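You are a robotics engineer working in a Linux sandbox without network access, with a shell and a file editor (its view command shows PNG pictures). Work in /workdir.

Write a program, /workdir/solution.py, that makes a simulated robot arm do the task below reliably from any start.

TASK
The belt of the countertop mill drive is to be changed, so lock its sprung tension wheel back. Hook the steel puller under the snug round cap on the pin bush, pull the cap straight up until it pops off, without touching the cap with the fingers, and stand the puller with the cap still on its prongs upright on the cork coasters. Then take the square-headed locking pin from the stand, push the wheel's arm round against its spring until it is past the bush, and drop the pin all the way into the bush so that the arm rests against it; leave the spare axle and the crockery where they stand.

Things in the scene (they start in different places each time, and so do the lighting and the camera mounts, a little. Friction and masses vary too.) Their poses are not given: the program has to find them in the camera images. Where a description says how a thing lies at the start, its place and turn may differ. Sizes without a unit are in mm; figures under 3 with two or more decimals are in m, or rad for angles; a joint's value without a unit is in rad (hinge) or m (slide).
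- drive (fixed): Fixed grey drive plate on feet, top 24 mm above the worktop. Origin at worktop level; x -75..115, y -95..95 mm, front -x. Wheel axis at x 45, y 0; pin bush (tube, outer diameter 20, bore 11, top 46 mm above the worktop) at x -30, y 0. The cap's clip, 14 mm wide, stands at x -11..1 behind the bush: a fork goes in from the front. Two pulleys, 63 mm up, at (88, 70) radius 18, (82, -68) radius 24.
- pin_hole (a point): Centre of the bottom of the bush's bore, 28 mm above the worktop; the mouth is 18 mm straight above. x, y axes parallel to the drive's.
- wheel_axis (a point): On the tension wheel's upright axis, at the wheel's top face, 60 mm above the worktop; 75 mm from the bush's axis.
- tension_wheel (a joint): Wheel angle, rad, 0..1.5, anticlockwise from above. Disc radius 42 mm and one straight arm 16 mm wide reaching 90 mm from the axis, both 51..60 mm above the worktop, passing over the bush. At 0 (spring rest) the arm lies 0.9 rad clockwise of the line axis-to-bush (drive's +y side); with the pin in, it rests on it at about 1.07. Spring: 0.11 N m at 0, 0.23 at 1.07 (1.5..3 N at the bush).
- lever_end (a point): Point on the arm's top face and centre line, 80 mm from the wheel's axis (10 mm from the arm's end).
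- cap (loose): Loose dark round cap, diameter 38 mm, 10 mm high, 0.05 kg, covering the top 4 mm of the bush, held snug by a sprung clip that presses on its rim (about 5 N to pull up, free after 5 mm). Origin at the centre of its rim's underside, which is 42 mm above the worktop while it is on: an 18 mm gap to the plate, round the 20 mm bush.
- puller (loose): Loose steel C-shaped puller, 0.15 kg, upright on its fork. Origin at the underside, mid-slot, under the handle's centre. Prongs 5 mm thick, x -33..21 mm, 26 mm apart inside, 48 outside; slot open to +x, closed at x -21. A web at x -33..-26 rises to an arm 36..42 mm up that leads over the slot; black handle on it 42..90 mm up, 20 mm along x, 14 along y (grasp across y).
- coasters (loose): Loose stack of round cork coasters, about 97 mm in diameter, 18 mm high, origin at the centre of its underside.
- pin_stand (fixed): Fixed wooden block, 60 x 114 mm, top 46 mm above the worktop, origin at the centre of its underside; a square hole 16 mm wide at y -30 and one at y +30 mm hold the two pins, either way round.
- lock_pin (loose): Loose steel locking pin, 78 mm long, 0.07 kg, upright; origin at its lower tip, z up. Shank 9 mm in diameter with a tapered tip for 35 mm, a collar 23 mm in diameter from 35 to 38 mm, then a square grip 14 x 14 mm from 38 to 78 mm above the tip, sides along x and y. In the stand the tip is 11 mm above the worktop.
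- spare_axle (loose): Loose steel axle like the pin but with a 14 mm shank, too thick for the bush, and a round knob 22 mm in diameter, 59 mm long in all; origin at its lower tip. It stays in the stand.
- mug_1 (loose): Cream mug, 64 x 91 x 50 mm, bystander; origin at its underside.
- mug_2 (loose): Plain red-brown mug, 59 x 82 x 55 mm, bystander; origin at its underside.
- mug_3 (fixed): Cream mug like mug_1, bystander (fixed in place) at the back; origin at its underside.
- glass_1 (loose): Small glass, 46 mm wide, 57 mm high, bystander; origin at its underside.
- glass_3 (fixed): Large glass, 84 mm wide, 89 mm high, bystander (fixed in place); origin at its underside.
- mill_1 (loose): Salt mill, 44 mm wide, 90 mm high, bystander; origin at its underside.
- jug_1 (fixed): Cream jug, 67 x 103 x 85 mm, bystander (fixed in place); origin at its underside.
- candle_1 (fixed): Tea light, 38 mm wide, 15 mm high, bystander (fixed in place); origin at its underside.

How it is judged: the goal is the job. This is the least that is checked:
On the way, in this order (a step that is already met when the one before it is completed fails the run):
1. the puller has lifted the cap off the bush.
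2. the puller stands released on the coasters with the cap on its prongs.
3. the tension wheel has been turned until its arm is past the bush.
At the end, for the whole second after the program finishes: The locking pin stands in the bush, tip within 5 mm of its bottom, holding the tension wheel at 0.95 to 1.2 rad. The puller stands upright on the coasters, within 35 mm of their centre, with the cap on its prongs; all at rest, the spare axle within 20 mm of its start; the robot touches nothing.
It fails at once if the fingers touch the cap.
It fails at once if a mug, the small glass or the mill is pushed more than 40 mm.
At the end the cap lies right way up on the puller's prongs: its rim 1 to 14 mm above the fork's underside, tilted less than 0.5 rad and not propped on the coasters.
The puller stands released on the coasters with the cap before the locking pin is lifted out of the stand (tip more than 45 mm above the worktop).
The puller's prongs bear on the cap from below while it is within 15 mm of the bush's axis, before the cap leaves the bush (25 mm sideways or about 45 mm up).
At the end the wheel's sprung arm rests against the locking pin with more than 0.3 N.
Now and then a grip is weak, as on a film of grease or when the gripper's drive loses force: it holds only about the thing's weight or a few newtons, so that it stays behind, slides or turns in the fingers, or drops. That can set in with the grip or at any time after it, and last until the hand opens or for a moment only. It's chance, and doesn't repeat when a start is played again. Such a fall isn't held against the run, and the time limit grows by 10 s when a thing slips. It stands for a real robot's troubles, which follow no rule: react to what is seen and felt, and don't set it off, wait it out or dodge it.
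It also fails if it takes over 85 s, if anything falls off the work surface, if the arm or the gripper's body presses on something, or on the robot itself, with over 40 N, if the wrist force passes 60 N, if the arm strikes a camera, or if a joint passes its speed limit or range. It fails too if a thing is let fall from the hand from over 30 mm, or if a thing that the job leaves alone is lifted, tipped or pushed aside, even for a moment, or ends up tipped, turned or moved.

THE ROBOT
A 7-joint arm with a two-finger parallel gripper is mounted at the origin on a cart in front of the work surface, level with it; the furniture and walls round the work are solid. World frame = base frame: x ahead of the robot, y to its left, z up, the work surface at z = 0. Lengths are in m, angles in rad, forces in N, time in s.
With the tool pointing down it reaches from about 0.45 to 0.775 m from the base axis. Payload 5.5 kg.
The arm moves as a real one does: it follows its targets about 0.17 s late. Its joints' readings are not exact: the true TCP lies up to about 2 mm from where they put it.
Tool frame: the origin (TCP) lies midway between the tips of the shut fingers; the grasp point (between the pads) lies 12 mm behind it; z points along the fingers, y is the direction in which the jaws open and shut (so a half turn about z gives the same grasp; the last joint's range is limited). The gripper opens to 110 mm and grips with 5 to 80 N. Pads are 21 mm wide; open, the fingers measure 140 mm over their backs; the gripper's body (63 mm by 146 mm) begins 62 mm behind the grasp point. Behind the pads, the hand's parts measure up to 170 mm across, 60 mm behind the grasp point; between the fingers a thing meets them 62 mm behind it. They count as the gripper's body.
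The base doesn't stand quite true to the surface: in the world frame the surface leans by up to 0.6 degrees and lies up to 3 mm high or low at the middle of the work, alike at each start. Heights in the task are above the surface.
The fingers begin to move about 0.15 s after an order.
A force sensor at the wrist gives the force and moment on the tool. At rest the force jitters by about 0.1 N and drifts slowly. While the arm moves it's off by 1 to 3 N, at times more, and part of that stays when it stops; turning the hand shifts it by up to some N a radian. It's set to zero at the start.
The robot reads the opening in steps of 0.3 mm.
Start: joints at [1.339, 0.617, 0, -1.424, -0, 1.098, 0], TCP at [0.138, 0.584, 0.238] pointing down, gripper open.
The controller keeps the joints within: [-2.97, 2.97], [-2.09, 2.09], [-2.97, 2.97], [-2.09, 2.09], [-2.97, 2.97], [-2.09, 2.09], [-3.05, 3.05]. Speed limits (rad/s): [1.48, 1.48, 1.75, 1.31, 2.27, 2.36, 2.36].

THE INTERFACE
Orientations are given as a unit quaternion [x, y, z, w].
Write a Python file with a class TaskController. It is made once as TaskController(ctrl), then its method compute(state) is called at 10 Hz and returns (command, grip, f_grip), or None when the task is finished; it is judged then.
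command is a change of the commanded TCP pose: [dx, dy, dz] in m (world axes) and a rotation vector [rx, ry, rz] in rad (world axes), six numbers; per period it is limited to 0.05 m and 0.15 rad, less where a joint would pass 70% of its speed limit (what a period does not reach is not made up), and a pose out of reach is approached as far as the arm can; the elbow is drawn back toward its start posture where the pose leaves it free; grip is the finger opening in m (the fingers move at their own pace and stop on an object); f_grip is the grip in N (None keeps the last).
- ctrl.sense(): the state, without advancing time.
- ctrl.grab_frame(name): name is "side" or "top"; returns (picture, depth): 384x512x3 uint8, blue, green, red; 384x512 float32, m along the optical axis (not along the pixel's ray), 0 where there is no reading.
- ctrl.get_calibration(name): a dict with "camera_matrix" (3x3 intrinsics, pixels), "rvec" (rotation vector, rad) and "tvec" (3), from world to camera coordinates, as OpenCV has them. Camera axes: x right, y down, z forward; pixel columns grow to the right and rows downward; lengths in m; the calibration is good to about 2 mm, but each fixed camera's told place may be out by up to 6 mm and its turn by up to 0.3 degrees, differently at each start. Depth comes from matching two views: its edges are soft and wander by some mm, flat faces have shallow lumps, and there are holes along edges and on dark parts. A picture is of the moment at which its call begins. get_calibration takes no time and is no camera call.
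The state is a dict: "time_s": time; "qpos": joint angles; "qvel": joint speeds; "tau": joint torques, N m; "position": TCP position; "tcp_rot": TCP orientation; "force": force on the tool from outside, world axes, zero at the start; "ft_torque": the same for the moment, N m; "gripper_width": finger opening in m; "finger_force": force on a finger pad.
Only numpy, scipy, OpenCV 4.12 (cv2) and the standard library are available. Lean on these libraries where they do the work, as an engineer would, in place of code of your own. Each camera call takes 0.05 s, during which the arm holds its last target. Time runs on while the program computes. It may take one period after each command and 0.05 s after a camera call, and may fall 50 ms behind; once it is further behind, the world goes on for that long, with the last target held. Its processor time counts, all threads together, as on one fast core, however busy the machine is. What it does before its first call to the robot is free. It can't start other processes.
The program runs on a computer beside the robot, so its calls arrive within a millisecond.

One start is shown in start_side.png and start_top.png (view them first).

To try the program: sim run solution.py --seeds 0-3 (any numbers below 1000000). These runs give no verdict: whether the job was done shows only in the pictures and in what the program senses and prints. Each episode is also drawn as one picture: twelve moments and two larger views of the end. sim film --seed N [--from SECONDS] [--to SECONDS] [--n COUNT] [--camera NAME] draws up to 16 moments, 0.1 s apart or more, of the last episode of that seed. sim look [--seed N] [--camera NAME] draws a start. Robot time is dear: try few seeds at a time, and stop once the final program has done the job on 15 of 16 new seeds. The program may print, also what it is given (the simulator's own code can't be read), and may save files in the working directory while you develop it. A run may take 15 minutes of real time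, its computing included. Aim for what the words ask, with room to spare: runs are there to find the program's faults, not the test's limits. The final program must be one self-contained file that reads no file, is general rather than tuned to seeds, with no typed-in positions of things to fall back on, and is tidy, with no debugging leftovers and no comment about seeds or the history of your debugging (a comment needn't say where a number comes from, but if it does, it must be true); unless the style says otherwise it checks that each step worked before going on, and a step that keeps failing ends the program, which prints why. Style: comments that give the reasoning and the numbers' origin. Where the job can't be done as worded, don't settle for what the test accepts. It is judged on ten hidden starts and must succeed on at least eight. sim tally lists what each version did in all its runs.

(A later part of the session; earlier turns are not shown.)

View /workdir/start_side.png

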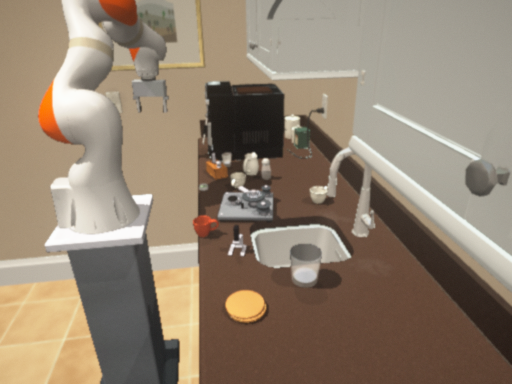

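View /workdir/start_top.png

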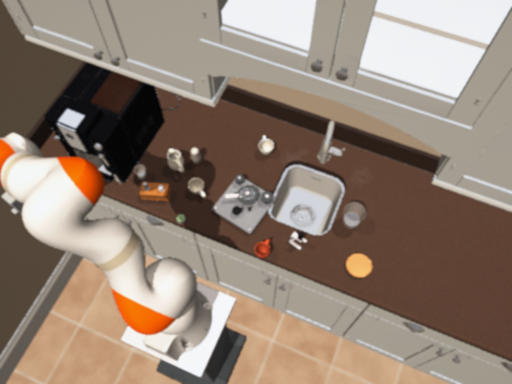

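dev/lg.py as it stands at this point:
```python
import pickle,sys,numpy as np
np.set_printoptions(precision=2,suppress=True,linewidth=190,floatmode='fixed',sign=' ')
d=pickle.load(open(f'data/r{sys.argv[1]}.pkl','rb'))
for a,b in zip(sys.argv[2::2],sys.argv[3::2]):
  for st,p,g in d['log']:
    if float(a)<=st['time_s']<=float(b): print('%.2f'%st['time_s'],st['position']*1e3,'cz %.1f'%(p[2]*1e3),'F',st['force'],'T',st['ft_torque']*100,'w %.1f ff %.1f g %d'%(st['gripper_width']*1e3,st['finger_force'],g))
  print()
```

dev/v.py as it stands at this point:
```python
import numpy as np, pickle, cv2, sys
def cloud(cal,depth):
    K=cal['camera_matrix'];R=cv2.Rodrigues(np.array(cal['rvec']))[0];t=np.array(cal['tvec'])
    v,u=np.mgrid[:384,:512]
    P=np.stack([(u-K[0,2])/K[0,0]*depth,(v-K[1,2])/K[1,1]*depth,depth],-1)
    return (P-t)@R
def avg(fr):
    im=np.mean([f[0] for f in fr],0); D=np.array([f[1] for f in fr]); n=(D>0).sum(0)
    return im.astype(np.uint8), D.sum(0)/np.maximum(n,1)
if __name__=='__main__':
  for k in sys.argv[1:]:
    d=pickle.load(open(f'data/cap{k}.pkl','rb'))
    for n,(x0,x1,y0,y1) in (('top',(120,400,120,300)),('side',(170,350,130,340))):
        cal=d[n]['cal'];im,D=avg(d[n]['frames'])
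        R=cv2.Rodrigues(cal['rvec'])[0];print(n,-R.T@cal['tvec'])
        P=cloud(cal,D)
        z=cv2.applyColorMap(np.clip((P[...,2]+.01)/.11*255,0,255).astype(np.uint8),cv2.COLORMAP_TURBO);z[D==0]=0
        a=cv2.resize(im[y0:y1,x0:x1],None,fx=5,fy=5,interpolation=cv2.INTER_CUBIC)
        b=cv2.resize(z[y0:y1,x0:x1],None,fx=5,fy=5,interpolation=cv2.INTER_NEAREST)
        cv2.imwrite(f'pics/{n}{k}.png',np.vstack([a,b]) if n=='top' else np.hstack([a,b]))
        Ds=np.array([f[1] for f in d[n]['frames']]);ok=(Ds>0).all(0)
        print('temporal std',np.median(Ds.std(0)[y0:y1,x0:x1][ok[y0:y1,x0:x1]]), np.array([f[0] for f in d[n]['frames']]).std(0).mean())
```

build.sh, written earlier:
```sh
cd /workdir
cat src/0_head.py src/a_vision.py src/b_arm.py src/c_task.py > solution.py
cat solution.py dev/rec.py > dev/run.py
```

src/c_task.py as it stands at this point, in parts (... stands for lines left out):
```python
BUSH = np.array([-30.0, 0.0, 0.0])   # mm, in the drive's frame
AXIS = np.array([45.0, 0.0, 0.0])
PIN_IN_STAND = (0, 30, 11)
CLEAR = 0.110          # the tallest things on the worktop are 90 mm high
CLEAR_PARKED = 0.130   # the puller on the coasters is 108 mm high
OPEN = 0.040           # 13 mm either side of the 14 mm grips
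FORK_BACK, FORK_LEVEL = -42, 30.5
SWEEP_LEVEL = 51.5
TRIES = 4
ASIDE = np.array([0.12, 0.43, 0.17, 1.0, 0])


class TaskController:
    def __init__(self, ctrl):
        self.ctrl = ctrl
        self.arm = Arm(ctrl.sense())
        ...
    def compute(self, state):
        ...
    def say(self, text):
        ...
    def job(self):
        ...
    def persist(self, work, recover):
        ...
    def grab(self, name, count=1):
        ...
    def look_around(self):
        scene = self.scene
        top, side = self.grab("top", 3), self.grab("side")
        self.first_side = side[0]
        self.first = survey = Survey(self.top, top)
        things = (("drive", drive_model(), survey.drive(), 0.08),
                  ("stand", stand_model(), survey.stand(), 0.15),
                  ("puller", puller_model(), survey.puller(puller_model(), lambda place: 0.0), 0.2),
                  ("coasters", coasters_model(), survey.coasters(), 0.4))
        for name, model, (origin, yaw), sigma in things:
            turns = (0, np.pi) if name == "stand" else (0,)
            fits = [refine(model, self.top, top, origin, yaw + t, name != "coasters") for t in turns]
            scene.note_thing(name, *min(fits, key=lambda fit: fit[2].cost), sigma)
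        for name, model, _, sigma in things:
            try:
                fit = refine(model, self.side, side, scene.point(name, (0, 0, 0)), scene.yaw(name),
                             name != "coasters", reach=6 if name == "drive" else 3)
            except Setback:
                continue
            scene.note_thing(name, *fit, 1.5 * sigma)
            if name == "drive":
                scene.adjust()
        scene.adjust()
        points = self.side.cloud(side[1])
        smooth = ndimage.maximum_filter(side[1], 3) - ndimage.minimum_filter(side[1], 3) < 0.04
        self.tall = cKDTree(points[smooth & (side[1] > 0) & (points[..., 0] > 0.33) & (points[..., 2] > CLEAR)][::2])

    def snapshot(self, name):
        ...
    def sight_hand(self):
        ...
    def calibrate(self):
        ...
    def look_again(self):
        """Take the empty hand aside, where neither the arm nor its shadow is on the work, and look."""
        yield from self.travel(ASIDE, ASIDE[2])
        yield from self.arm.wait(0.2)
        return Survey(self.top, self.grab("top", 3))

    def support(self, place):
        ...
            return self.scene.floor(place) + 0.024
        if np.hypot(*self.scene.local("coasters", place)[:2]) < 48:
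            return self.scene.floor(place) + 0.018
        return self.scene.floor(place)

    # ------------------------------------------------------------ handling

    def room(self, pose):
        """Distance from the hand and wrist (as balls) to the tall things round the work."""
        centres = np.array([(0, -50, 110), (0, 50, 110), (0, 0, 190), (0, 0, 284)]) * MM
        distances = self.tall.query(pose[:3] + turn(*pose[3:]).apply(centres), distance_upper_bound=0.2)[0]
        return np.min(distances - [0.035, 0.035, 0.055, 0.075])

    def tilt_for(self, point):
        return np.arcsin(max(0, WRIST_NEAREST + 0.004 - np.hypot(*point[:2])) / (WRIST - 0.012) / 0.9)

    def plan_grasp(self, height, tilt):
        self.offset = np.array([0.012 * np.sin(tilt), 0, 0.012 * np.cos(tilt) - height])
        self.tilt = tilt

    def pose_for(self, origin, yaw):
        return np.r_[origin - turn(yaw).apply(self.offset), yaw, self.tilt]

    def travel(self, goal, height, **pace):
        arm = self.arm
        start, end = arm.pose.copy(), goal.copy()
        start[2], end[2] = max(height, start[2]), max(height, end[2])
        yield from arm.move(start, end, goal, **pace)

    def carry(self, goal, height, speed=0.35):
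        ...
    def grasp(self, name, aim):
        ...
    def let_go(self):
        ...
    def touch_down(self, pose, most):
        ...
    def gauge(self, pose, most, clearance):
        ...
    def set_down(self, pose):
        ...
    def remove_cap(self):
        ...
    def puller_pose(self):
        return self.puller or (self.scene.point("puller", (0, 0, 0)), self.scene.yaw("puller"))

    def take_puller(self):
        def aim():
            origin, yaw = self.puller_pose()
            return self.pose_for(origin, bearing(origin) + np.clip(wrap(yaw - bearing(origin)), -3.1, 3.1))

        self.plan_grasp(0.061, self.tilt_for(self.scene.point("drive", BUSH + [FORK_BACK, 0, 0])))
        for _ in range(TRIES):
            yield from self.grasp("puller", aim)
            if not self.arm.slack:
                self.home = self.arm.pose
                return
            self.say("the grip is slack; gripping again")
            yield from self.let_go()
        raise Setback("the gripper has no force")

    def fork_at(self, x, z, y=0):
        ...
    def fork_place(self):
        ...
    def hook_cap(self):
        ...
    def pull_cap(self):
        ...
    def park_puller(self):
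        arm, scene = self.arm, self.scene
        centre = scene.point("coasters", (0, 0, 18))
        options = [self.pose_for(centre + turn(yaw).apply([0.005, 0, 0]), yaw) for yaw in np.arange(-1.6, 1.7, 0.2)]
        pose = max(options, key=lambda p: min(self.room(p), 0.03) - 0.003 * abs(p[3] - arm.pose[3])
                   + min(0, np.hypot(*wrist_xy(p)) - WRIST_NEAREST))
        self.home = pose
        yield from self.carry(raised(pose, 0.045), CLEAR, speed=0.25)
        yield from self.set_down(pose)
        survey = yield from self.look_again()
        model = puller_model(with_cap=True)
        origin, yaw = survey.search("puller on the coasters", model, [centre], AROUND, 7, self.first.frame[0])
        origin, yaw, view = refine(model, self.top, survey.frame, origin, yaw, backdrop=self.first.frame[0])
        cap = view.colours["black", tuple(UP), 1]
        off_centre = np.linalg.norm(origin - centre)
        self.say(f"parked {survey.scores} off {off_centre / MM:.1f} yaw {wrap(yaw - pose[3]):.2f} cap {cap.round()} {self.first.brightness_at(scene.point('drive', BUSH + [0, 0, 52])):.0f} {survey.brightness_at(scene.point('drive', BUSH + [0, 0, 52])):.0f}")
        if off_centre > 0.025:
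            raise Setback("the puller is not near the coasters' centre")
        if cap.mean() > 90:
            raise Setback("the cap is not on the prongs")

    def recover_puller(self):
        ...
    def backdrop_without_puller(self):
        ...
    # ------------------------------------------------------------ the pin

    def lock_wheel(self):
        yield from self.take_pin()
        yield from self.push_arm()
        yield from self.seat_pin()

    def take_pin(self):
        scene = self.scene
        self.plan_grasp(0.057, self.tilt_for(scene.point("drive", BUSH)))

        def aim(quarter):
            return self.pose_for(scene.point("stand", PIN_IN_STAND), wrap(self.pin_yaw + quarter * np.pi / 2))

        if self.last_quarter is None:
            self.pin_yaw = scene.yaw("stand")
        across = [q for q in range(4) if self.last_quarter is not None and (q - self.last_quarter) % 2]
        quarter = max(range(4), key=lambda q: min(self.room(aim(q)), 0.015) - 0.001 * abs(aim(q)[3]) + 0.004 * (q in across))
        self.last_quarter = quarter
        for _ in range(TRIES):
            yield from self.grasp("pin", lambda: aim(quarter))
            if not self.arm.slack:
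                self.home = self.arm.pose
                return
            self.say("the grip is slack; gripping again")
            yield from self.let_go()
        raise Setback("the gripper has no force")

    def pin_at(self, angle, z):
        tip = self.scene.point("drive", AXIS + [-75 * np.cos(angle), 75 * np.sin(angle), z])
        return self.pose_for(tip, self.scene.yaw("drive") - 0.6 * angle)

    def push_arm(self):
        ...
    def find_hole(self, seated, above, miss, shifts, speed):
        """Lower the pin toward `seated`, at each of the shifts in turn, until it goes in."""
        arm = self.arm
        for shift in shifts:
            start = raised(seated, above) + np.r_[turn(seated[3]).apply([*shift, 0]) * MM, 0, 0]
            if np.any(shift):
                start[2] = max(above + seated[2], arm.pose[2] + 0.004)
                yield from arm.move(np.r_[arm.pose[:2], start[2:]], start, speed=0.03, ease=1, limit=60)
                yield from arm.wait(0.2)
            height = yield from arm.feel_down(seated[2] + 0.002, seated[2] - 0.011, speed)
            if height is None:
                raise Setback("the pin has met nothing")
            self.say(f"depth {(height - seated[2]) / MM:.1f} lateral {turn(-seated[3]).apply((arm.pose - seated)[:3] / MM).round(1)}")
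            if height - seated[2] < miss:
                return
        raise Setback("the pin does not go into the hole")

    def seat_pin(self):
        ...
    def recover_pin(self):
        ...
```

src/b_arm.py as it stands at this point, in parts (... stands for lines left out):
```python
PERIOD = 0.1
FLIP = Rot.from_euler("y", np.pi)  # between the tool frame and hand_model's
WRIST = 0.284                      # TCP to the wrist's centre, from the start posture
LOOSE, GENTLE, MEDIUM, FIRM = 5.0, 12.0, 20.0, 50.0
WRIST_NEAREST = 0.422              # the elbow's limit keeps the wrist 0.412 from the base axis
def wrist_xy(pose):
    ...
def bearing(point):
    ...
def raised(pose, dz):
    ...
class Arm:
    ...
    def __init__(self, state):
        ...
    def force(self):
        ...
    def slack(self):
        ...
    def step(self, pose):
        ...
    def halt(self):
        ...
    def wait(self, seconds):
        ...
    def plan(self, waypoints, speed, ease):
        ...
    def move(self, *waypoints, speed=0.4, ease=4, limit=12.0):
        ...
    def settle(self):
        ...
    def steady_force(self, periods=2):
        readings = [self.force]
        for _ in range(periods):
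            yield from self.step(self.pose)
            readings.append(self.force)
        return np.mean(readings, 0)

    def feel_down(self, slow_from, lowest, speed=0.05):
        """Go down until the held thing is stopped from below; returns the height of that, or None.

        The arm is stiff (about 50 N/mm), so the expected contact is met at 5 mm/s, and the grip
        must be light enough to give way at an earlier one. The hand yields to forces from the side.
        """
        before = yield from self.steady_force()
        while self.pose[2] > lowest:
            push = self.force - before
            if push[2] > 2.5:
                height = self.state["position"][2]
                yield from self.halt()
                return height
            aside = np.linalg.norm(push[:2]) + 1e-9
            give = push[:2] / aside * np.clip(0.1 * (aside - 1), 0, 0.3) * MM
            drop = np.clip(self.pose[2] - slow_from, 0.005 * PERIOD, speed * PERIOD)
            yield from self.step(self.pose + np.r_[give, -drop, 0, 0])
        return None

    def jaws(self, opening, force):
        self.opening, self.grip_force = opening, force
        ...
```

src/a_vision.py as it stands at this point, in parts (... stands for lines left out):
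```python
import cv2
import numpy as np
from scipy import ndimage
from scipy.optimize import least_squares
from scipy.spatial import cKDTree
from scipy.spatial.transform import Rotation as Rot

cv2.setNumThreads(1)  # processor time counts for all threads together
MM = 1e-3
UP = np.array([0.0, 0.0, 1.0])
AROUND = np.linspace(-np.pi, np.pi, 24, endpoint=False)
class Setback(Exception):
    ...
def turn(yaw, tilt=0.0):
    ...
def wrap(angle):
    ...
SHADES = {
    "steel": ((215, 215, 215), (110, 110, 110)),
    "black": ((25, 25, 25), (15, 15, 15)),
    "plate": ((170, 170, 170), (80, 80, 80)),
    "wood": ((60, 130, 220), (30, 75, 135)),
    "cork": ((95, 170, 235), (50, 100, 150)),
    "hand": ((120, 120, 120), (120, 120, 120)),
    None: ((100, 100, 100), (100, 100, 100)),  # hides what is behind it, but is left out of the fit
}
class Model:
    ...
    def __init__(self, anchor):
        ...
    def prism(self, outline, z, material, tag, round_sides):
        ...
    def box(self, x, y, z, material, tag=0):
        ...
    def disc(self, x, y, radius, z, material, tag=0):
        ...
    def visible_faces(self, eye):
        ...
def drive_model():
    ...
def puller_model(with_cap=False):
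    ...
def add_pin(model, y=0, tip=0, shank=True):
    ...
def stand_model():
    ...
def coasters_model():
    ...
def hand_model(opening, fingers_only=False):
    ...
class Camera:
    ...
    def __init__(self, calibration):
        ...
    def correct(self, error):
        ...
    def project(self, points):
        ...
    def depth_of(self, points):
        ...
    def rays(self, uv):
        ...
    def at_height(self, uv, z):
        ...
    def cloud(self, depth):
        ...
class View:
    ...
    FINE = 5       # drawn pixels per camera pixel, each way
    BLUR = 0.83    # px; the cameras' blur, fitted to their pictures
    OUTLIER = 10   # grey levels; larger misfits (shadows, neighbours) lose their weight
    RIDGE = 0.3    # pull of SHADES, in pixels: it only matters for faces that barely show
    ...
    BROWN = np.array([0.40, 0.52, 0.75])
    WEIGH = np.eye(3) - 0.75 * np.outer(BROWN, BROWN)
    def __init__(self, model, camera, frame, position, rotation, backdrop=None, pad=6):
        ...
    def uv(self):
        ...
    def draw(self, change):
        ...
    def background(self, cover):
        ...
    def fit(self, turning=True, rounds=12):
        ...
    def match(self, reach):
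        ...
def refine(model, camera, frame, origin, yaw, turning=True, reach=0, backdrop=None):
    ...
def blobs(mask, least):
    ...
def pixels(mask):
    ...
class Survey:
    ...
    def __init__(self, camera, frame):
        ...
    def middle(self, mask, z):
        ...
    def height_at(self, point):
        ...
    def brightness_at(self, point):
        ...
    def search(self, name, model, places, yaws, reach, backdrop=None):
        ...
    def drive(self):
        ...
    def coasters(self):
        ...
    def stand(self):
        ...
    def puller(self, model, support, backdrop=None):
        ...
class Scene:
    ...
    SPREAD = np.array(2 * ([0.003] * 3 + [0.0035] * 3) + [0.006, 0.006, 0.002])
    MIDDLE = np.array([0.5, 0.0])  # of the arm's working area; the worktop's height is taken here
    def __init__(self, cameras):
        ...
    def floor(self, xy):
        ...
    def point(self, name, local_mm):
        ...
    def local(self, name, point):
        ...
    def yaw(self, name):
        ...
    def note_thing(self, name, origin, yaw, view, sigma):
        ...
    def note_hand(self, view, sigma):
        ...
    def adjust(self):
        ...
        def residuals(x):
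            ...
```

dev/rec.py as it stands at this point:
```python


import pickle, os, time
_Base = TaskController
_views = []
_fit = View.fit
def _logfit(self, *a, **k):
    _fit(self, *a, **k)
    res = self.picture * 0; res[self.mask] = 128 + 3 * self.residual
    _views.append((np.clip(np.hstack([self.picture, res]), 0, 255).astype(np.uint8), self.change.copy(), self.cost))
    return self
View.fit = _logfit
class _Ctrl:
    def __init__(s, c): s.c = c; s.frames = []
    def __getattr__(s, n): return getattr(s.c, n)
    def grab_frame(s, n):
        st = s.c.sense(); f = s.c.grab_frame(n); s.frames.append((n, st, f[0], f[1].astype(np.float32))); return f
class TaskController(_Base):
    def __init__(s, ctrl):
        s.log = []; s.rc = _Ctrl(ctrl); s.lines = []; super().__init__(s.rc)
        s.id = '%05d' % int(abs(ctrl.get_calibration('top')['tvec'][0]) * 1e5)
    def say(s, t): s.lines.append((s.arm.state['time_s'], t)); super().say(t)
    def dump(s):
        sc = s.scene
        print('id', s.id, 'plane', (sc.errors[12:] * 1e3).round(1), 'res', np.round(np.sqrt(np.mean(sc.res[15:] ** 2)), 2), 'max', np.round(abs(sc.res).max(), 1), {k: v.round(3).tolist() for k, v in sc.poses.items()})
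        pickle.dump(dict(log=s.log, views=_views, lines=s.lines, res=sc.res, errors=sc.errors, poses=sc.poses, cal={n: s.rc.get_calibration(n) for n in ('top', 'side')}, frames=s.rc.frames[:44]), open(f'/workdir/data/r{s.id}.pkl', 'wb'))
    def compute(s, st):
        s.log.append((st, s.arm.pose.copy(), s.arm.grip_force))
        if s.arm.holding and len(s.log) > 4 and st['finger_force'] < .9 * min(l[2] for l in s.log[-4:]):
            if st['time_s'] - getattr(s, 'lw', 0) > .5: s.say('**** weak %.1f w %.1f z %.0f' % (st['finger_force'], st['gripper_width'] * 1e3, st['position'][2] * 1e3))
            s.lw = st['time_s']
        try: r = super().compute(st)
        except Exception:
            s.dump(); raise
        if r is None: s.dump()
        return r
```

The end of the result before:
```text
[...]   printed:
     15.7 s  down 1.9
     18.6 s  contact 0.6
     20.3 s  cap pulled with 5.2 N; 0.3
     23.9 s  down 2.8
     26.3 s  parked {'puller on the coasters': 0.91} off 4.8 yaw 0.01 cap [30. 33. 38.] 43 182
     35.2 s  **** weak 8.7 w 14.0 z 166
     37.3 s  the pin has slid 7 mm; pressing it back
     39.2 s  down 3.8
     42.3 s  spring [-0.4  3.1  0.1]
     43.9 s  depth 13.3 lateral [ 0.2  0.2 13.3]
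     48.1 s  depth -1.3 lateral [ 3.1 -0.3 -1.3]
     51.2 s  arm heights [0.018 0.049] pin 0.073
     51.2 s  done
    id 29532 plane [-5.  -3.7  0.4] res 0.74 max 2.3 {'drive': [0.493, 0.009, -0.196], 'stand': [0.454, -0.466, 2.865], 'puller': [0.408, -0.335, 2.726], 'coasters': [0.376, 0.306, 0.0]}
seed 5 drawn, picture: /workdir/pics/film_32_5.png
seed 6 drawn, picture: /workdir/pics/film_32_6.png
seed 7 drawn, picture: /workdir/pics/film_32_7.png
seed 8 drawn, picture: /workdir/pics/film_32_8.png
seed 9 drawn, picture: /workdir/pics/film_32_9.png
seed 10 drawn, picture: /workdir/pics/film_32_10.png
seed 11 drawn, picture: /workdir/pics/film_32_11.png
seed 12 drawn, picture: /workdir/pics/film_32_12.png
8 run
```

```bash
cd /workdir; python3 dev/lg.py 27872 38.6 40.7 41.9 42.9 44.2 44.7 46.2 46.8 | cut -c1-130;python3 dev/lg.py 28076 40.4 40.5 41.6 42.2 | cut -c1-130; python3 dev/lg.py 29532 42.2 42.3 43.5 44.1 | cut -c1-130;  sim film --seed 7 --from 37.5 --to 39.3 --n 6 --camera side
python3 - <<'E'
import sys;sys.path.insert(0,'dev');from v import *
for k in (0,8):
  d=pickle.load(open(f'data/cap{k}.pkl','rb'))
  for n in('side','top'):
    im,D=avg(d[n]['frames']);P=cloud(d[n]['cal'],D)[D>0];Q=P[(P[:,2]>.4)&(P[:,2]<.7)&(P[:,0]>.5)&(P[:,0]<.72)&(P[:,1]>-.2)&(P[:,1]<.4)]
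    print(n,len(Q),np.percentile(Q,[0,1,5],axis=0).round(3).tolist())
E
```

```text
38.62 [498.98 -22.98  96.34] cz 96.4 F [-0.69  2.47 -1.02] T [72.45 10.03 -1.21] w 14.0 ff 20.0 g 20
38.72 [499.01 -23.16  96.37] cz 96.4 F [-0.72  2.61 -1.12] T [73.21  9.93 -1.11] w 14.0 ff 20.0 g 20
38.82 [498.97 -23.21  96.33] cz 96.4 F [-0.93  2.58 -1.03] T [73.54  9.42 -1.26] w 14.0 ff 20.0 g 20
38.92 [498.97 -23.19  96.34] cz 96.4 F [-0.85  2.73 -1.05] T [72.84 13.26 -1.10] w 14.0 ff 20.0 g 20
39.02 [498.97 -23.20  96.33] cz 96.4 F [-0.90  2.61 -0.87] T [73.12 11.91 -0.15] w 14.0 ff 20.0 g 20
39.12 [498.97 -23.23  96.25] cz 95.5 F [-1.09  2.60 -0.40] T [69.69 22.06 -1.65] w 14.0 ff 20.0 g 20
39.22 [498.92 -23.23  95.75] cz 94.6 F [-1.46  2.50 -0.45] T [69.07 24.40 -1.13] w 14.0 ff 20.0 g 20
39.32 [498.96 -23.19  95.01] cz 93.7 F [-1.64  2.73 -0.32] T [69.44 25.37 -1.04] w 14.0 ff 20.0 g 20
39.42 [498.95 -23.20  94.17] cz 92.8 F [-1.40  2.65 -0.49] T [68.93 24.29 -0.55] w 14.0 ff 20.0 g 20
39.52 [498.95 -23.19  93.29] cz 91.9 F [-1.70  2.49 -0.42] T [69.50 24.51 -0.80] w 14.0 ff 20.0 g 20
39.62 [498.92 -23.20  92.37] cz 91.0 F [-1.42  2.21 -0.56] T [69.17 24.24 -2.10] w 14.0 ff 20.0 g 20
39.72 [498.95 -23.24  91.51] cz 90.1 F [-1.39  2.68 -0.28] T [68.56 24.23 -1.29] w 14.0 ff 20.0 g 20
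39.82 [498.92 -23.23  90.57] cz 89.2 F [-1.84  2.65 -0.73] T [69.08 24.88 -1.05] w 14.0 ff 20.0 g 20
39.92 [498.98 -23.23  89.73] cz 88.3 F [-1.63  2.34 -0.52] T [68.40 24.44 -1.98] w 14.0 ff 20.0 g 20
40.02 [498.95 -23.22  88.78] cz 87.4 F [-1.58  2.55 -0.67] T [68.18 24.41 -1.21] w 14.0 ff 20.0 g 20
40.12 [498.90 -23.20  87.87] cz 86.5 F [-1.66  2.36 -0.12] T [67.51 24.24 -1.71] w 14.0 ff 20.0 g 20
40.22 [498.96 -23.22  87.00] cz 85.6 F [-1.34  2.49 -0.09] T [68.76 19.57 -2.05] w 14.0 ff 20.0 g 20
40.32 [499.15 -23.20  86.16] cz 84.7 F [-0.03  2.86  1.96] T [ 74.47 -15.36  -2.75] w 14.0 ff 20.0 g 20
40.42 [499.27 -23.18  85.51] cz 86.2 F [ 0.90  3.06  0.01] T [ 73.97 -43.00  -1.51] w 14.0 ff 20.0 g 20
40.52 [499.21 -23.10  85.91] cz 88.9 F [ 0.64  2.62 -2.32] T [ 68.91 -31.13  -2.30] w 14.0 ff 20.0 g 20
40.62 [499.06 -23.10  87.63] cz 91.6 F [-1.46  2.25 -1.78] T [63.10 22.01 -1.39] w 14.0 ff 20.0 g 20

41.92 [502.89 -22.59  91.88] cz 90.5 F [-1.61  2.77 -0.19] T [73.10 26.70 -1.71] w 14.0 ff 20.0 g 20
42.02 [502.89 -22.54  90.99] cz 89.6 F [-1.66  2.60 -0.11] T [72.15 26.38 -2.19] w 14.0 ff 20.0 g 20
42.12 [502.89 -22.54  90.09] cz 88.7 F [-1.85  2.63 -0.37] T [72.10 25.89 -0.89] w 14.0 ff 20.0 g 20
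42.22 [502.86 -22.53  89.19] cz 87.8 F [-1.57  2.53 -0.28] T [72.71 25.96 -1.30] w 14.0 ff 20.0 g 20
42.32 [502.89 -22.54  88.31] cz 86.9 F [-1.67  2.79 -0.33] T [72.30 26.01 -1.64] w 14.0 ff 20.0 g 20
42.42 [502.90 -22.50  87.41] cz 86.0 F [-1.47  2.93 -0.41] T [72.19 25.78 -1.33] w 14.0 ff 20.0 g 20
42.52 [502.85 -22.57  86.49] cz 85.1 F [-2.83  2.21  1.41] T [60.09 59.44 -0.71] w 14.0 ff 20.0 g 20
42.62 [502.59 -22.59  85.74] cz 86.5 F [-4.27  1.80 -1.13] T [47.52 82.03 -0.71] w 14.0 ff 20.0 g 20
42.72 [502.48 -22.50  86.14] cz 89.4 F [-3.32  1.74 -2.31] T [54.04 69.43 -0.30] w 14.0 ff 20.0 g 20
42.82 [502.73 -22.43  88.04] cz 92.3 F [-1.37  2.41 -1.92] T [66.48 23.85 -1.71] w 14.0 ff 20.0 g 20

44.22 [495.03 -23.87  91.92] cz 90.5 F [-1.08  2.52 -0.57] T [65.54 23.61 -1.49] w 14.0 ff 20.0 g 20
44.32 [495.01 -23.86  90.99] cz 89.6 F [-1.10  1.99 -0.76] T [66.19 23.57 -1.75] w 14.0 ff 20.0 g 20
44.42 [494.97 -23.89  90.07] cz 88.7 F [-1.55  2.09  3.51] T [65.97 28.78 -1.98] w 14.0 ff 20.0 g 20
44.52 [495.13 -23.88  89.60] cz 90.1 F [-2.72  2.09 11.90] T [65.30 64.29 -1.85] w 14.0 ff 20.0 g 20
44.62 [495.00 -23.82  89.94] cz 92.7 F [-1.24  1.76 -0.45] T [52.67 23.63 -0.97] w 14.0 ff 20.0 g 20

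46.22 [501.47 -26.33  90.09] cz 88.7 F [-1.74  2.87 -0.57] T [70.65 29.56 -1.54] w 14.0 ff 20.0 g 20
46.32 [501.48 -26.31  89.18] cz 87.8 F [-1.69  2.75 -0.22] T [72.15 28.79 -1.29] w 14.0 ff 20.0 g 20
46.42 [501.47 -26.29  88.32] cz 86.9 F [-2.32  4.33  1.30] T [107.49  35.58  -1.73] w 14.0 ff 20.0 g 20
46.52 [501.50 -26.09  87.45] cz 86.0 F [-2.44  6.54  4.66] T [169.70  47.51  -1.53] w 14.0 ff 20.0 g 20
46.62 [501.48 -25.84  86.79] cz 87.4 F [-2.59  8.31  6.38] T [203.94  53.89  -1.62] w 14.0 ff 20.1 g 20
46.72 [501.38 -25.78  87.19] cz 89.9 F [-2.28  5.87 -0.40] T [148.62  39.19  -2.24] w 14.0 ff 20.0 g 20

40.44 [437.98 -13.26  97.18] cz 97.1 F [ 0.71  3.13 -0.30] T [ 69.04 -22.23  -0.29] w 14.0 ff 20.0 g 20

41.64 [437.91 -13.38  90.55] cz 89.0 F [ 0.11  3.07  0.09] T [71.33 -7.96 -1.35] w 14.0 ff 20.0 g 20
41.74 [437.93 -13.29  89.65] cz 88.1 F [-0.04  3.11  0.35] T [71.37 -8.95 -0.66] w 14.0 ff 20.0 g 20
41.84 [437.86 -13.37  88.71] cz 87.2 F [ 0.12  3.10  0.37] T [ 69.09 -10.59  -0.78] w 14.0 ff 20.0 g 20
41.94 [438.04 -13.38  87.89] cz 86.3 F [ 1.57  2.35  3.16] T [ 47.22 -41.75  -1.02] w 14.0 ff 20.0 g 20
42.04 [438.23 -13.39  87.27] cz 87.9 F [ 2.86  1.26 -0.20] T [ 20.57 -76.29  -0.99] w 14.0 ff 20.0 g 20
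42.14 [438.21 -13.39  87.72] cz 90.4 F [ 1.23  2.35 -0.85] T [ 43.62 -40.15  -0.19] w 14.0 ff 20.0 g 20

42.23 [ 463.72   14.97  100.90] cz 100.9 F [ 0.32  3.39 -0.35] T [ 69.45 -18.43  -4.45] w 14.0 ff 20.0 g 20

43.52 [ 463.68   14.91   93.36] cz 91.9 F [ 0.12  3.01  0.10] T [70.78 -1.55 -1.22] w 14.0 ff 20.0 g 20
43.62 [ 463.66   14.94   92.46] cz 91.0 F [-0.07  3.44  0.34] T [69.59 -1.54 -1.90] w 14.0 ff 20.0 g 20
43.73 [ 463.64   14.92   91.55] cz 90.1 F [ 0.02  3.29  0.31] T [68.24 -3.39 -0.92] w 14.0 ff 20.0 g 20
43.83 [ 463.78   14.89   90.69] cz 89.2 F [ 1.31  2.06  2.27] T [ 40.71 -33.88  -1.88] w 14.0 ff 20.0 g 20
43.92 [ 463.99   14.82   90.11] cz 90.7 F [ 2.67  1.41 -0.85] T [ 19.99 -64.87  -2.66] w 14.0 ff 20.0 g 20
44.02 [ 463.96   14.89   90.53] cz 93.4 F [ 1.09  1.99 -0.90] T [ 39.50 -35.16  -1.61] w 14.0 ff 20.0 g 20

picture: /workdir/pics/part_0_7.png
side 2631 [[0.607, -0.022, 0.408], [0.608, 0.003, 0.435], [0.618, 0.08, 0.449]]
top 4905 [[0.61, -0.198, 0.401], [0.611, -0.13, 0.422], [0.613, 0.01, 0.451]]
side 2843 [[0.599, -0.196, 0.402], [0.601, -0.04, 0.43], [0.609, 0.054, 0.447]]
top 4882 [[0.606, -0.199, 0.4], [0.608, -0.124, 0.423], [0.609, 0.025, 0.456]]
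```

View /workdir/pics/part_0_7.png

```bash
cd /workdir; cat > dev/cab.py <<'E'
from v import *
from scipy import ndimage
from scipy.spatial.transform import Rotation as Rot
d=pickle.load(open('data/h0.pkl','rb'))
def pts(i,n):
    D=d['shots'][i][1][n][1];sm=(ndimage.maximum_filter(D,3)-ndimage.minimum_filter(D,3)<.05)&(D>0)
    return cloud(d['cal'][n],D)[sm]
def plot(sets,a,b,ra,rb,s):
    im=np.zeros((int((rb[1]-rb[0])*s),int((ra[1]-ra[0])*s),3),np.uint8)
    for g in np.arange(-1,1,.05):
        c=(90,90,90) if abs(g*10-round(g*10))<.01 else (40,40,40)
        cv2.line(im,(int((g-ra[0])*s),0),(int((g-ra[0])*s),9999),c);cv2.line(im,(0,int((rb[1]-g)*s)),(9999,int((rb[1]-g)*s)),c)
    for P,c in sets:
        u=((P[:,a]-ra[0])*s).astype(int);v=((rb[1]-P[:,b])*s).astype(int);ok=(u>=0)&(v>=0)&(u<im.shape[1])&(v<im.shape[0]);im[v[ok],u[ok]]=c
    return im
S=[(P[(P[:,1]>-.1)&(P[:,1]<.4)&(P[:,2]>.2)&(P[:,0]>.4)],c) for P,c in((pts(0,'side'),(0,255,0)),(pts(0,'top'),(0,128,255)))]
r1=np.hstack([plot(S,0,2,(.4,1),(.2,.8),1000),plot(S,1,2,(-.2,.4),(.2,.8),1000),plot(S,0,1,(.4,1),(-.2,.4),1000)])
S=[]
for i in(3,4,18,19,21):
    st=d['shots'][i][0];w=st['position']+[0,0,.284];az=np.arctan2(w[1],w[0])
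    for n,c in(('side',(0,255,0)),('top',(0,128,255))):
        P=Rot.from_euler('z',-az).apply(pts(i,n)-w);S.append((P[(abs(P[:,1])<.13)&(P[:,0]<.12)&(P[:,0]>-.2)&(P[:,2]>-.25)],c))
r2=np.hstack([plot(S,0,2,(-.3,.3),(-.3,.3),1000),plot(S,1,2,(-.3,.3),(-.3,.3),1000),plot(S,0,1,(-.3,.3),(-.3,.3),1000)])
cv2.imwrite('pics/g.png',np.vstack([r1[:599,:1797],r2[:599,:1797]]))
E
python3 dev/cab.py
```

View /workdir/pics/g.png

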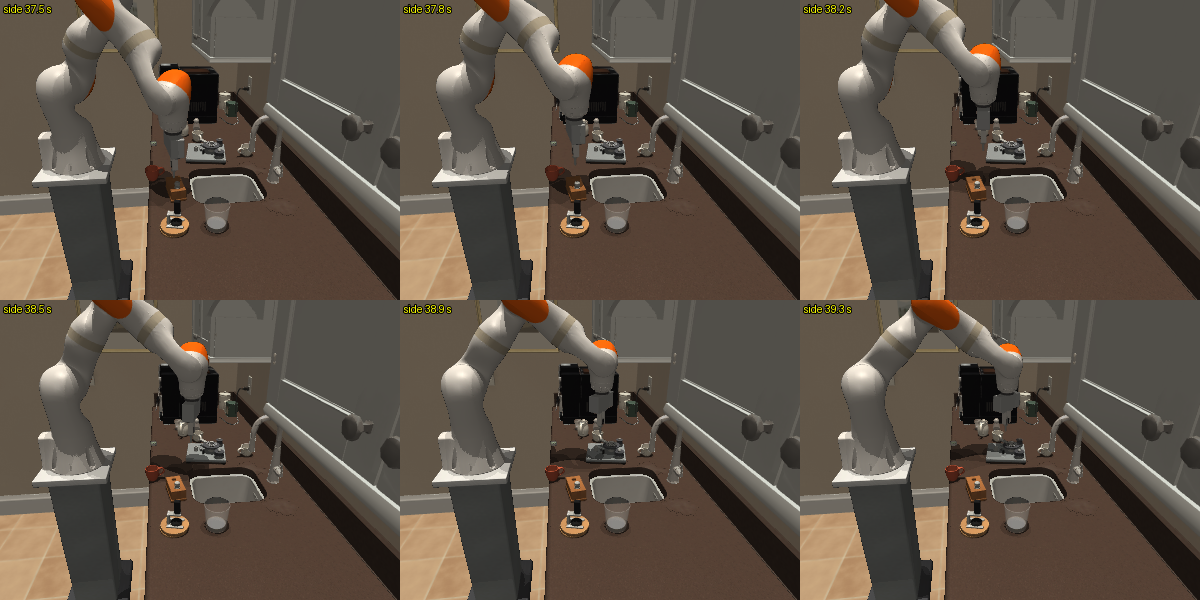

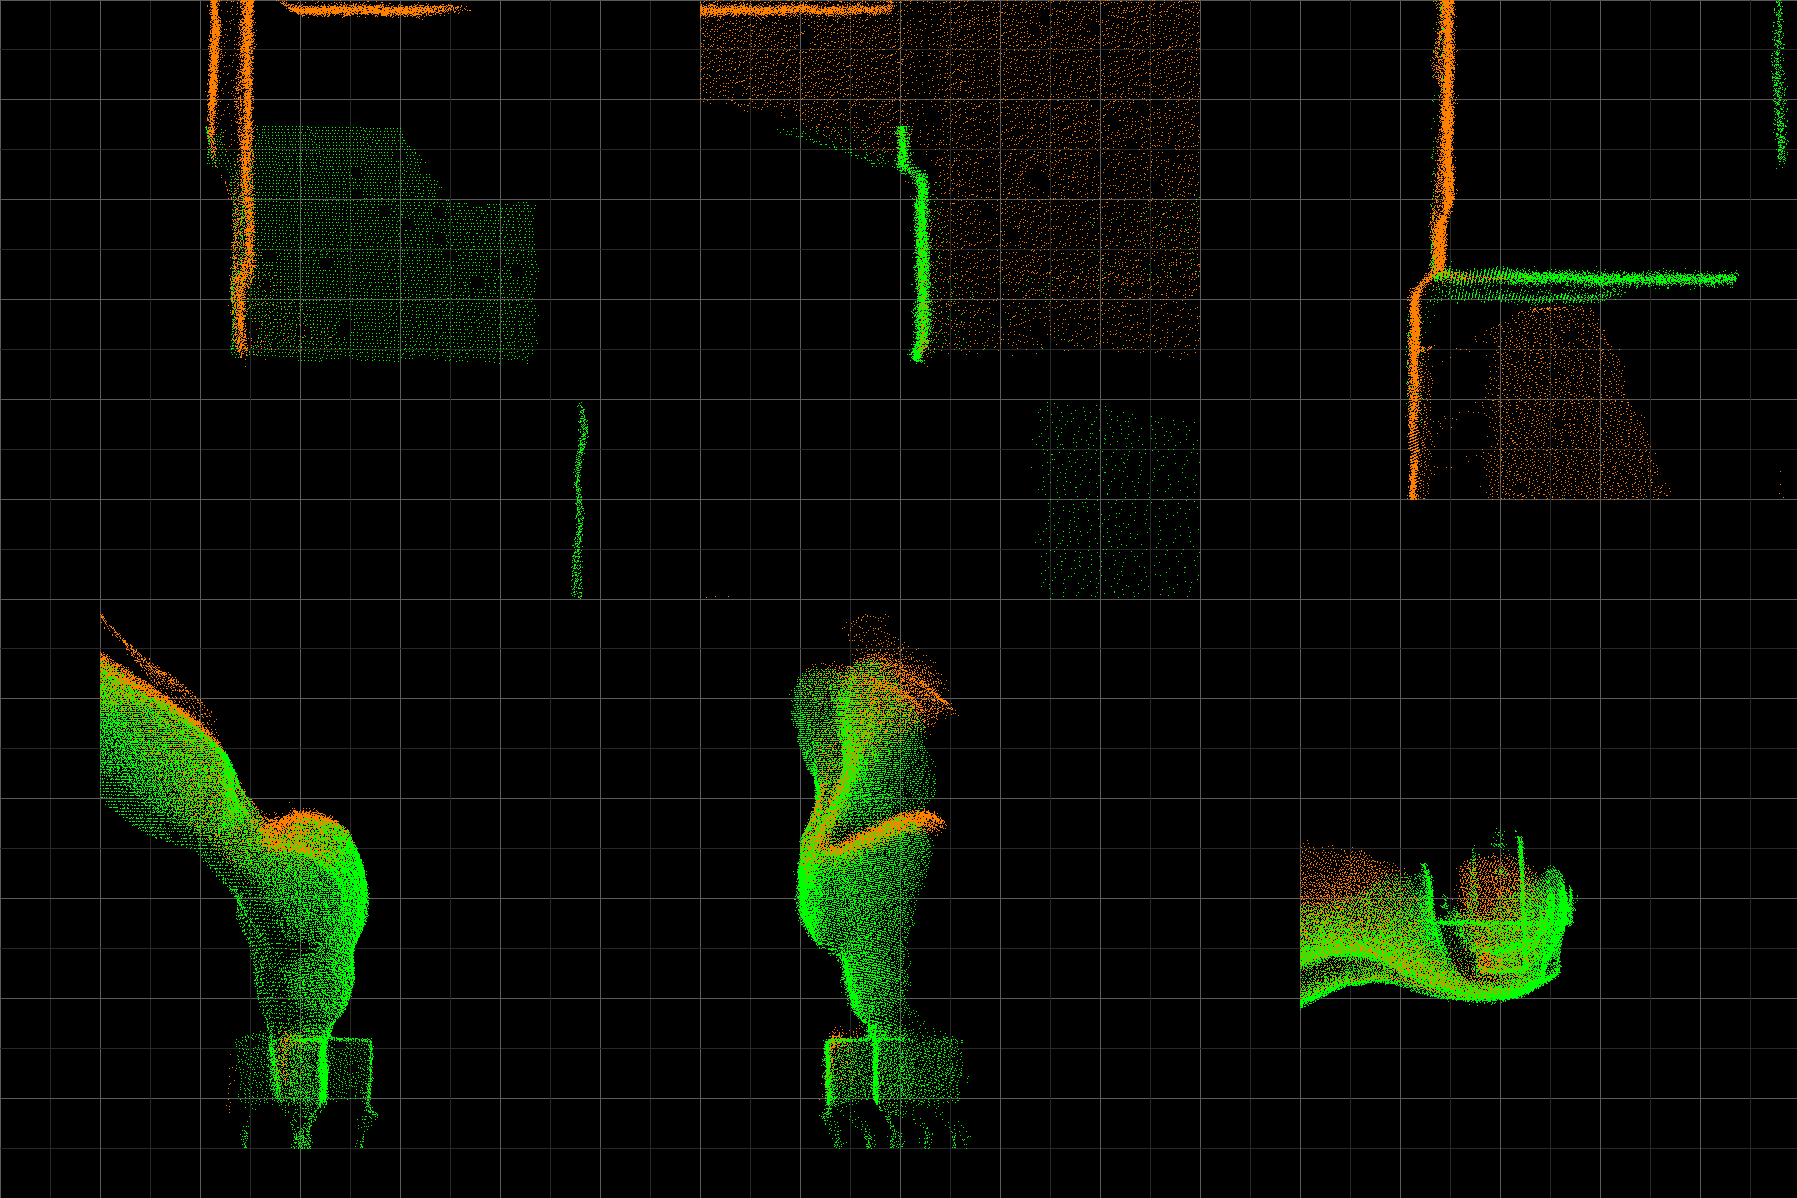

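```bash
cd /workdir; python3 - <<'E'
s=open('src/c_task.py').read()
a=s.index("    def room(self");b=s.index("    def pose_for")
s=s[:a]+'''    def room(self, poses):
        """The least distance, over the poses, from the hand and wrist to the tall things round the work."""
        poses = np.atleast_2d(poses)
        rotations = Rot.from_euler("ZY", poses[:, 3:])
        return min(self.tall.query(poses[:, :3] + rotations.apply(ball[:3]), distance_upper_bound=0.15)[0].min() - ball[3]
                   for ball in HAND_BALLS)

    def comfort(self, *poses):
        """A score for choosing among ways to hold the hand: room counts up to 25 mm, reach is a must."""
        too_near = max(WRIST_NEAREST + 0.002 - np.hypot(*wrist_xy(pose)) for pose in poses)
        return min(self.room(poses), 0.025) - 10 * max(too_near, 0) - 0.02 * abs(poses[0][4])

    def plan_grasp(self, height, tilt):
        self.offset = np.array([0.012 * np.sin(tilt), 0, 0.012 * np.cos(tilt) - height])
        self.tilt = tilt

'''+s[b:]
s=s.replace("TRIES = 4","TRIES = 4\nTILTS = np.arange(-0.4, 0.25, 0.05)\nHAND_BALLS = np.array([(0, -45, 110, 38), (0, 45, 110, 38), (0, 0, 190, 55), (0, 0, 300, 75)]) * MM")
s=s.replace("        self.tall = cKDTree(points[smooth & (side[1] > 0) & (points[..., 0] > 0.33) & (points[..., 2] > CLEAR)][::2])",
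"""        tall = points[smooth & (side[1] > 0) & (points[..., 0] > 0.33) & (points[..., 2] > 0.08)]
        self.tall = cKDTree(np.vstack([tall[::2], scene.point("coasters", (0, 0, 108))]))""")
s=s.replace('''        yield from self.travel(ASIDE, ASIDE[2])
''','''        angle = bearing(self.arm.pose) + 0.2
        inside = np.array([0.44 * np.cos(angle), 0.44 * np.sin(angle), ASIDE[2], *self.arm.pose[3:]])
        inside[3:] += 0.2 * (ASIDE - inside)[3:]
        yield from self.arm.move(np.r_[self.arm.pose[:2], ASIDE[2], self.arm.pose[3:]], inside, ASIDE)
''').replace("0.43, 0.17, 1.0, 0]","0.43, 0.15, 1.0, 0]")
s=s.replace('''        yield from arm.move(start, end, goal, **pace)''','''        room = self.room(arm.plan([start, end, goal], 0.5, 1))
        if room < 0.02: self.say(f"room {room:.3f}")
        if room < 0:
            raise Setback("there is no room for the arm on its way")
        yield from arm.move(start, end, goal, **pace)''')
s=s.replace('''        self.plan_grasp(0.061, self.tilt_for(self.scene.point("drive", BUSH + [FORK_BACK, 0, 0])))
''','''        def score(tilt):
            self.plan_grasp(0.061, tilt)
            return self.comfort(aim(), raised(aim(), CLEAR), self.fork_at(FORK_BACK, 24), self.fork_at(0, 110))

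        self.plan_grasp(0.061, max(TILTS, key=score))
        self.say(f"tilt {self.tilt:.2f} {score(self.tilt):.3f}")
''')
s=s.replace('''key=lambda p: min(self.room(p), 0.03) - 0.003 * abs(p[3] - arm.pose[3])
                   + min(0, np.hypot(*wrist_xy(p)) - WRIST_NEAREST))''','''key=lambda p: self.comfort(raised(p, 0.03), raised(p, CLEAR)) - 0.003 * abs(p[3] - arm.pose[3]))''')
s=s.replace("[tall[::2], scene.point(\"coasters\", (0, 0, 108))]","[tall[::2], scene.point(\"coasters\", (0, 0, 108))]")
a=s.index("    def take_pin");b=s.index('        for _ in range(TRIES):\n            yield from self.grasp("pin"')
s=s[:a]+'''    def take_pin(self):
        scene = self.scene

        def aim(quarter):
            return self.pose_for(scene.point("stand", PIN_IN_STAND), wrap(scene.yaw("stand") + quarter * np.pi / 2))

        def score(choice):
            tilt, self.follow, quarter = choice
            self.plan_grasp(0.057, tilt)
            across = self.last_quarter is not None and (quarter - self.last_quarter) % 2
            return (self.comfort(aim(quarter), raised(aim(quarter), CLEAR_PARKED), self.pin_at(1.25, 130),
                                 self.pin_at(0, 28), self.pin_at(0, 110))
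                    + 0.003 * self.follow - 0.001 * abs(aim(quarter)[3]) + 0.004 * across)

        choice = max(itertools.product(TILTS, (0.6, 0), range(4)), key=score)
        self.say(f"choice {np.round(choice, 2)} {score(choice):.3f}")
        tilt, self.follow, quarter = choice
        self.plan_grasp(0.057, tilt)
        self.last_quarter = quarter
'''+s[b:]
s=s.replace("- 0.6 * angle","- self.follow * angle")
s=s.replace("height = yield from arm.feel_down(seated[2] + 0.002, seated[2] - 0.011, speed)","height = yield from arm.feel_down(seated[2] + 0.002, seated[2] - 0.011, speed, into_hole=True)")
open('src/c_task.py','w').write(s)
s=open('src/b_arm.py').read()
a=s.index("            push = self.force - before");b=s.index("    def jaws")
s=s[:a]+'''            push = self.force - before
            aside = np.hypot(*push[:2]) + 1e-9
            # A taper on a hole's rim pushes about as much sideways as up; a flat stop doesn't.
            if push[2] > 2.5 + into_hole * min(1.5 * aside, 7):
                height = self.state["position"][2]
                yield from self.halt()
                return height
            give = into_hole * push[:2] / aside * np.clip(0.15 * (aside - 1), 0, 0.4) * MM
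            drop = np.clip(self.pose[2] - slow_from, 0.004 * PERIOD, speed * PERIOD) * (0.3 if push[2] > 2.5 else 1)
            yield from self.step(self.pose + np.r_[give, -drop, 0, 0])
        return None

'''+s[b:]
s=s.replace("speed=0.05):","speed=0.05, into_hole=False):")
open('src/b_arm.py','w').write(s)
s=open('src/a_vision.py').read().replace("import cv2\n","import itertools\n\nimport cv2\n",1)
open('src/a_vision.py','w').write(s)
s=open('dev/rec.py').read().replace("frames=s.rc.frames[:44]","frames=s.rc.frames[:40]")
open('dev/rec.py','w').write(s)
E
sh dev/build.sh; sim run dev/run.py --seeds 7,13-19 2>&1 | cut -c1-220 | grep -v -e printed -e drawn -e contact
```

```text
seed 7: ran (70.22 s, 0.62 s of it while the program computed)
  peaks (forces smoothed over 0.04 s; joint_speed as a share of its limit): {'wrist_N': 38.69, 'joint_speed': 0.7}
      4.3 s  tilt -0.00 0.025
      8.1 s  **** weak 6.3 w 14.0 z 52
      8.2 s  the grip is slack; gripping again
     14.0 s  down 3.2
     18.6 s  cap pulled with 5.9 N; 0.7
     24.1 s  down -1.7
     29.1 s  parked {'puller on the coasters': 0.92} off 9.0 yaw -0.02 cap [68. 78. 84.] 37 167
     29.1 s  choice [-0.35  0.    0.  ] 0.018
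     38.1 s  trying again: something is in the hand's way
     44.9 s  depth -0.2 lateral [ 0.1 -0.1 -0.2]
     49.0 s  head 0.077
     49.0 s  choice [-0.35  0.    3.  ] 0.021
     58.9 s  down 1.6
     62.0 s  spring [ 0.5  3.4 -0.8]
     65.7 s  depth -0.9 lateral [-1.  -0.2 -0.9]
     68.8 s  arm heights [0.023 0.057] pin 0.080
     68.8 s  done
    id 27322 plane [-9.7  4.   0.9] res 0.74 max 3.0 {'drive': [0.59, 0.019, -0.165], 'stand': [0.438, -0.309, 0.159], 'puller': [0.397, 0.299, -0.216], 'coasters': [0.423, -0.511, 0.0]}
seed 13: ran (46.59 s, 0.59 s of it while the program computed)
  peaks (forces smoothed over 0.04 s; joint_speed as a share of its limit): {'wrist_N': 23.77, 'joint_speed': 0.66}
      4.3 s  tilt -0.00 0.025
     13.8 s  down 2.9
     18.4 s  cap pulled with 4.6 N; 0.1
     22.4 s  down 1.3
     24.8 s  parked {'puller on the coasters': 0.93} off 4.0 yaw 0.05 cap [32. 37. 44.] 50 166
     24.8 s  choice [-0.25  0.    0.  ] 0.020
     35.2 s  down 3.9
     38.3 s  spring [-0.1  3.5  0. ]
     42.0 s  depth -0.8 lateral [ 1.3  0.2 -0.8]
     45.1 s  arm heights [0.027 0.055] pin 0.066
     45.1 s  done
    id 27636 plane [-3.4  0.4 -0.6] res 0.57 max 1.9 {'drive': [0.579, 0.001, -0.144], 'stand': [0.387, -0.395, 0.216], 'puller': [0.502, -0.494, 1.286], 'coasters': [0.372, 0.303, 0.0]}
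seed 14: ran (50.91 s, 0.61 s of it while the program computed)
  peaks (forces smoothed over 0.04 s; joint_speed as a share of its limit): {'wrist_N': 15.31, 'joint_speed': 0.61}
      4.3 s  tilt -0.00 0.025
     12.3 s  down 1.8
     16.9 s  cap pulled with 5.4 N; 0.4
     21.4 s  down 1.3
     26.4 s  parked {'puller on the coasters': 0.89} off 11.0 yaw -0.02 cap [35. 38. 44.] 32 150
     26.4 s  choice [-0.25  0.    2.  ] 0.020
     37.8 s  down 1.7
     40.9 s  spring [-0.2  3.   0. ]
     42.1 s  depth 17.1 lateral [ 0.1  0.2 17.1]
     46.1 s  depth -0.3 lateral [ 4.5  1.4 -0.3]
     49.5 s  arm heights [0.026 0.049] pin 0.313
     49.5 s  done
    id 26376 plane [0.4 3.8 3.3] res 0.49 max 1.7 {'drive': [0.618, -0.001, 0.217], 'stand': [0.381, -0.446, 3.165], 'puller': [0.392, 0.28, 0.333], 'coasters': [0.498, -0.481, 0.0]}
seed 15: ran (78.85 s, 1.0 s of it while the program computed)
  peaks (forces smoothed over 0.04 s; joint_speed as a share of its limit): {'wrist_N': 26.06, 'joint_speed': 0.61}
      4.3 s  tilt -0.00 0.025
     13.0 s  down 1.9
     17.6 s  cap pulled with 5.7 N; 0.4
     23.6 s  down -2.9
     28.6 s  parked {'puller on the coasters': 0.82} off 6.6 yaw -0.03 cap [ 94. 100. 105.] 54 187
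     28.6 s  trying again: the cap is not on the prongs
     30.3 s  refound {'upright puller': 0.81} [ 0.4478 -0.5096  0.0188] -0.24 False
     30.3 s  tilt -0.00 0.025
     36.9 s  **** weak 12.4 w 14.0 z 70
     39.6 s  down 3.1
     44.6 s  parked {'puller on the coasters': 0.81} off 5.7 yaw -0.03 cap [106. 113. 117.] 54 187
     44.6 s  trying again: the cap is not on the prongs
     46.3 s  refound {'upright puller': 0.82} [ 0.4478 -0.5092  0.0196] -0.24 False
     46.3 s  tilt -0.00 0.025
     56.3 s  down -0.5
     61.3 s  parked {'puller on the coasters': 0.81} off 4.2 yaw -0.03 cap [107. 113. 116.] 54 187
     61.3 s  trying again: the cap is not on the prongs
     63.0 s  refound {'upright puller': 0.81} [ 0.4463 -0.5084  0.0199] -0.22 False
     63.0 s  tilt -0.00 0.025
     72.3 s  down 4.9
     77.3 s  parked {'puller on the coasters': 0.82} off 4.1 yaw -0.02 cap [ 99. 105. 108.] 54 187
     77.3 s  giving up: the cap is not on the prongs
    id 27240 plane [-13.1  -0.8   0.8] res 0.67 max 2.2 {'drive': [0.515, 0.076, -0.275], 'stand': [0.386, 0.28, -0.012], 'puller': [0.417, -0.33, -1.472], 'coasters': [0.442, -0.507, 0.0]}
seed 16: ran (74.22 s, 0.87 s of it while the program computed)
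  peaks (forces smoothed over 0.04 s; joint_speed as a share of its limit): {'wrist_N': 20.94, 'joint_speed': 0.58}
      4.3 s  tilt 0.05 0.024
      8.6 s  **** weak 16.7 w 14.0 z 49
     13.1 s  down 2.8
     17.7 s  cap pulled with 5.3 N; 0.3
     22.2 s  down -0.9
     26.5 s  parked {'puller on the coasters': 0.85} off 7.6 yaw -0.01 cap [ 96. 111. 113.] 43 180
     26.5 s  trying again: the cap is not on the prongs
     28.1 s  refound {'upright puller': 0.88} [ 0.4127 -0.3647  0.0184] -0.01 False
     28.1 s  tilt 0.05 0.024
     37.6 s  down -0.7
     41.9 s  parked {'puller on the coasters': 0.84} off 4.5 yaw -0.01 cap [ 96. 111. 114.] 43 180
     41.9 s  trying again: the cap is not on the prongs
     43.6 s  refound {'upright puller': 0.86} [ 0.4094 -0.3649  0.0188] -0.01 False
     43.6 s  tilt 0.05 0.024
     53.1 s  down -0.7
     57.4 s  parked {'puller on the coasters': 0.83} off 4.3 yaw -0.01 cap [ 98. 114. 117.] 43 180
     57.4 s  trying again: the cap is not on the prongs
     59.0 s  refound {'upright puller': 0.88} [ 0.4093 -0.3648  0.0192] -0.01 False
     59.0 s  tilt 0.05 0.024
     68.4 s  down -0.4
     72.7 s  parked {'puller on the coasters': 0.83} off 4.3 yaw 0.01 cap [ 97. 112. 114.] 43 180
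     72.7 s  giving up: the cap is not on the prongs
    id 27806 plane [-8.1 -0.3  0.6] res 0.99 max 3.5 {'drive': [0.49, -0.027, -0.092], 'stand': [0.4, 0.287, 2.875], 'puller': [0.486, -0.468, 0.818], 'coasters': [0.404, -0.364, 0.0]}
seed 17: ran (47.82 s, 0.62 s of it while the program computed)
  peaks (forces smoothed over 0.04 s; joint_speed as a share of its limit): {'wrist_N': 19.75, 'joint_speed': 0.56}
      4.3 s  tilt -0.00 0.025
     12.6 s  down -1.0
     17.2 s  cap pulled with 5.2 N; 0.4
     21.5 s  down -0.9
     25.5 s  parked {'puller on the coasters': 0.9} off 5.6 yaw 0.01 cap [60. 73. 86.] 47 154
     25.5 s  choice [-0.   0.6  0. ] 0.026
     36.7 s  down 1.1
     39.8 s  spring [-0.2  3.8  0.1]
     43.3 s  depth -0.5 lateral [-0.1  0.2 -0.5]
     46.4 s  arm heights [0.025 0.056] pin 0.078
     46.4 s  done
    id 26043 plane [-3.2  4.   0.3] res 0.43 max 1.5 {'drive': [0.503, -0.042, -0.082], 'stand': [0.421, -0.491, -0.471], 'puller': [0.463, 0.219, 0.759], 'coasters': [0.386, -0.315, 0.0]}
seed 18: ran (47.64 s, 0.64 s of it while the program computed)
  peaks (forces smoothed over 0.04 s; joint_speed as a share of its limit): {'wrist_N': 24.72, 'joint_speed': 0.58}
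      4.3 s  tilt 0.10 0.023
     14.8 s  down 1.2
     19.4 s  cap pulled with 5.5 N; 0.2
     23.8 s  down -0.8
     27.8 s  parked {'puller on the coasters': 0.93} off 4.9 yaw 0.01 cap [35. 39. 43.] 39 152
     27.8 s  choice [-0.   0.6  0. ] 0.027
     36.5 s  down -0.5
     39.6 s  spring [-0.2  3.4 -0.1]
     43.2 s  depth -0.8 lateral [ 0.1  0.2 -0.8]
     46.2 s  arm heights [0.027 0.048] pin 0.074
     46.2 s  done
    id 26707 plane [-2.   3.9  0.1] res 0.65 max 2.2 {'drive': [0.48, -0.01, -0.251], 'stand': [0.449, 0.207, 0.122], 'puller': [0.498, -0.433, 1.989], 'coasters': [0.386, -0.305, 0.0]}
seed 19: ran (50.31 s, 0.51 s of it while the program computed)
  peaks (forces smoothed over 0.04 s; joint_speed as a share of its limit): {'wrist_N': 24.42, 'joint_speed': 0.69}
      4.2 s  tilt -0.00 0.025
     13.7 s  down -0.8
     18.3 s  cap pulled with 5.5 N; 0.7
     22.7 s  down -0.4
     26.7 s  parked {'puller on the coasters': 0.92} off 5.4 yaw 0.00 cap [48. 54. 61.] 42 154
     26.7 s  choice [0.2 0.6 0. ] 0.020
     33.9 s  room 0.019
     39.1 s  down -0.3
     42.2 s  spring [-0.1  3.2 -0.1]
     45.6 s  depth -0.2 lateral [ 0.8  0.  -0.2]
     48.9 s  arm heights [0.022 0.048] pin 0.061
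     48.9 s  done
    id 26907 plane [-3.3  5.2  1.9] res 0.48 max 1.8 {'drive': [0.574, 0.006, -0.261], 'stand': [0.482, -0.508, -0.262], 'puller': [0.428, 0.249, -1.343], 'coasters': [0.413, -0.303, 0.0]}
8 run
```

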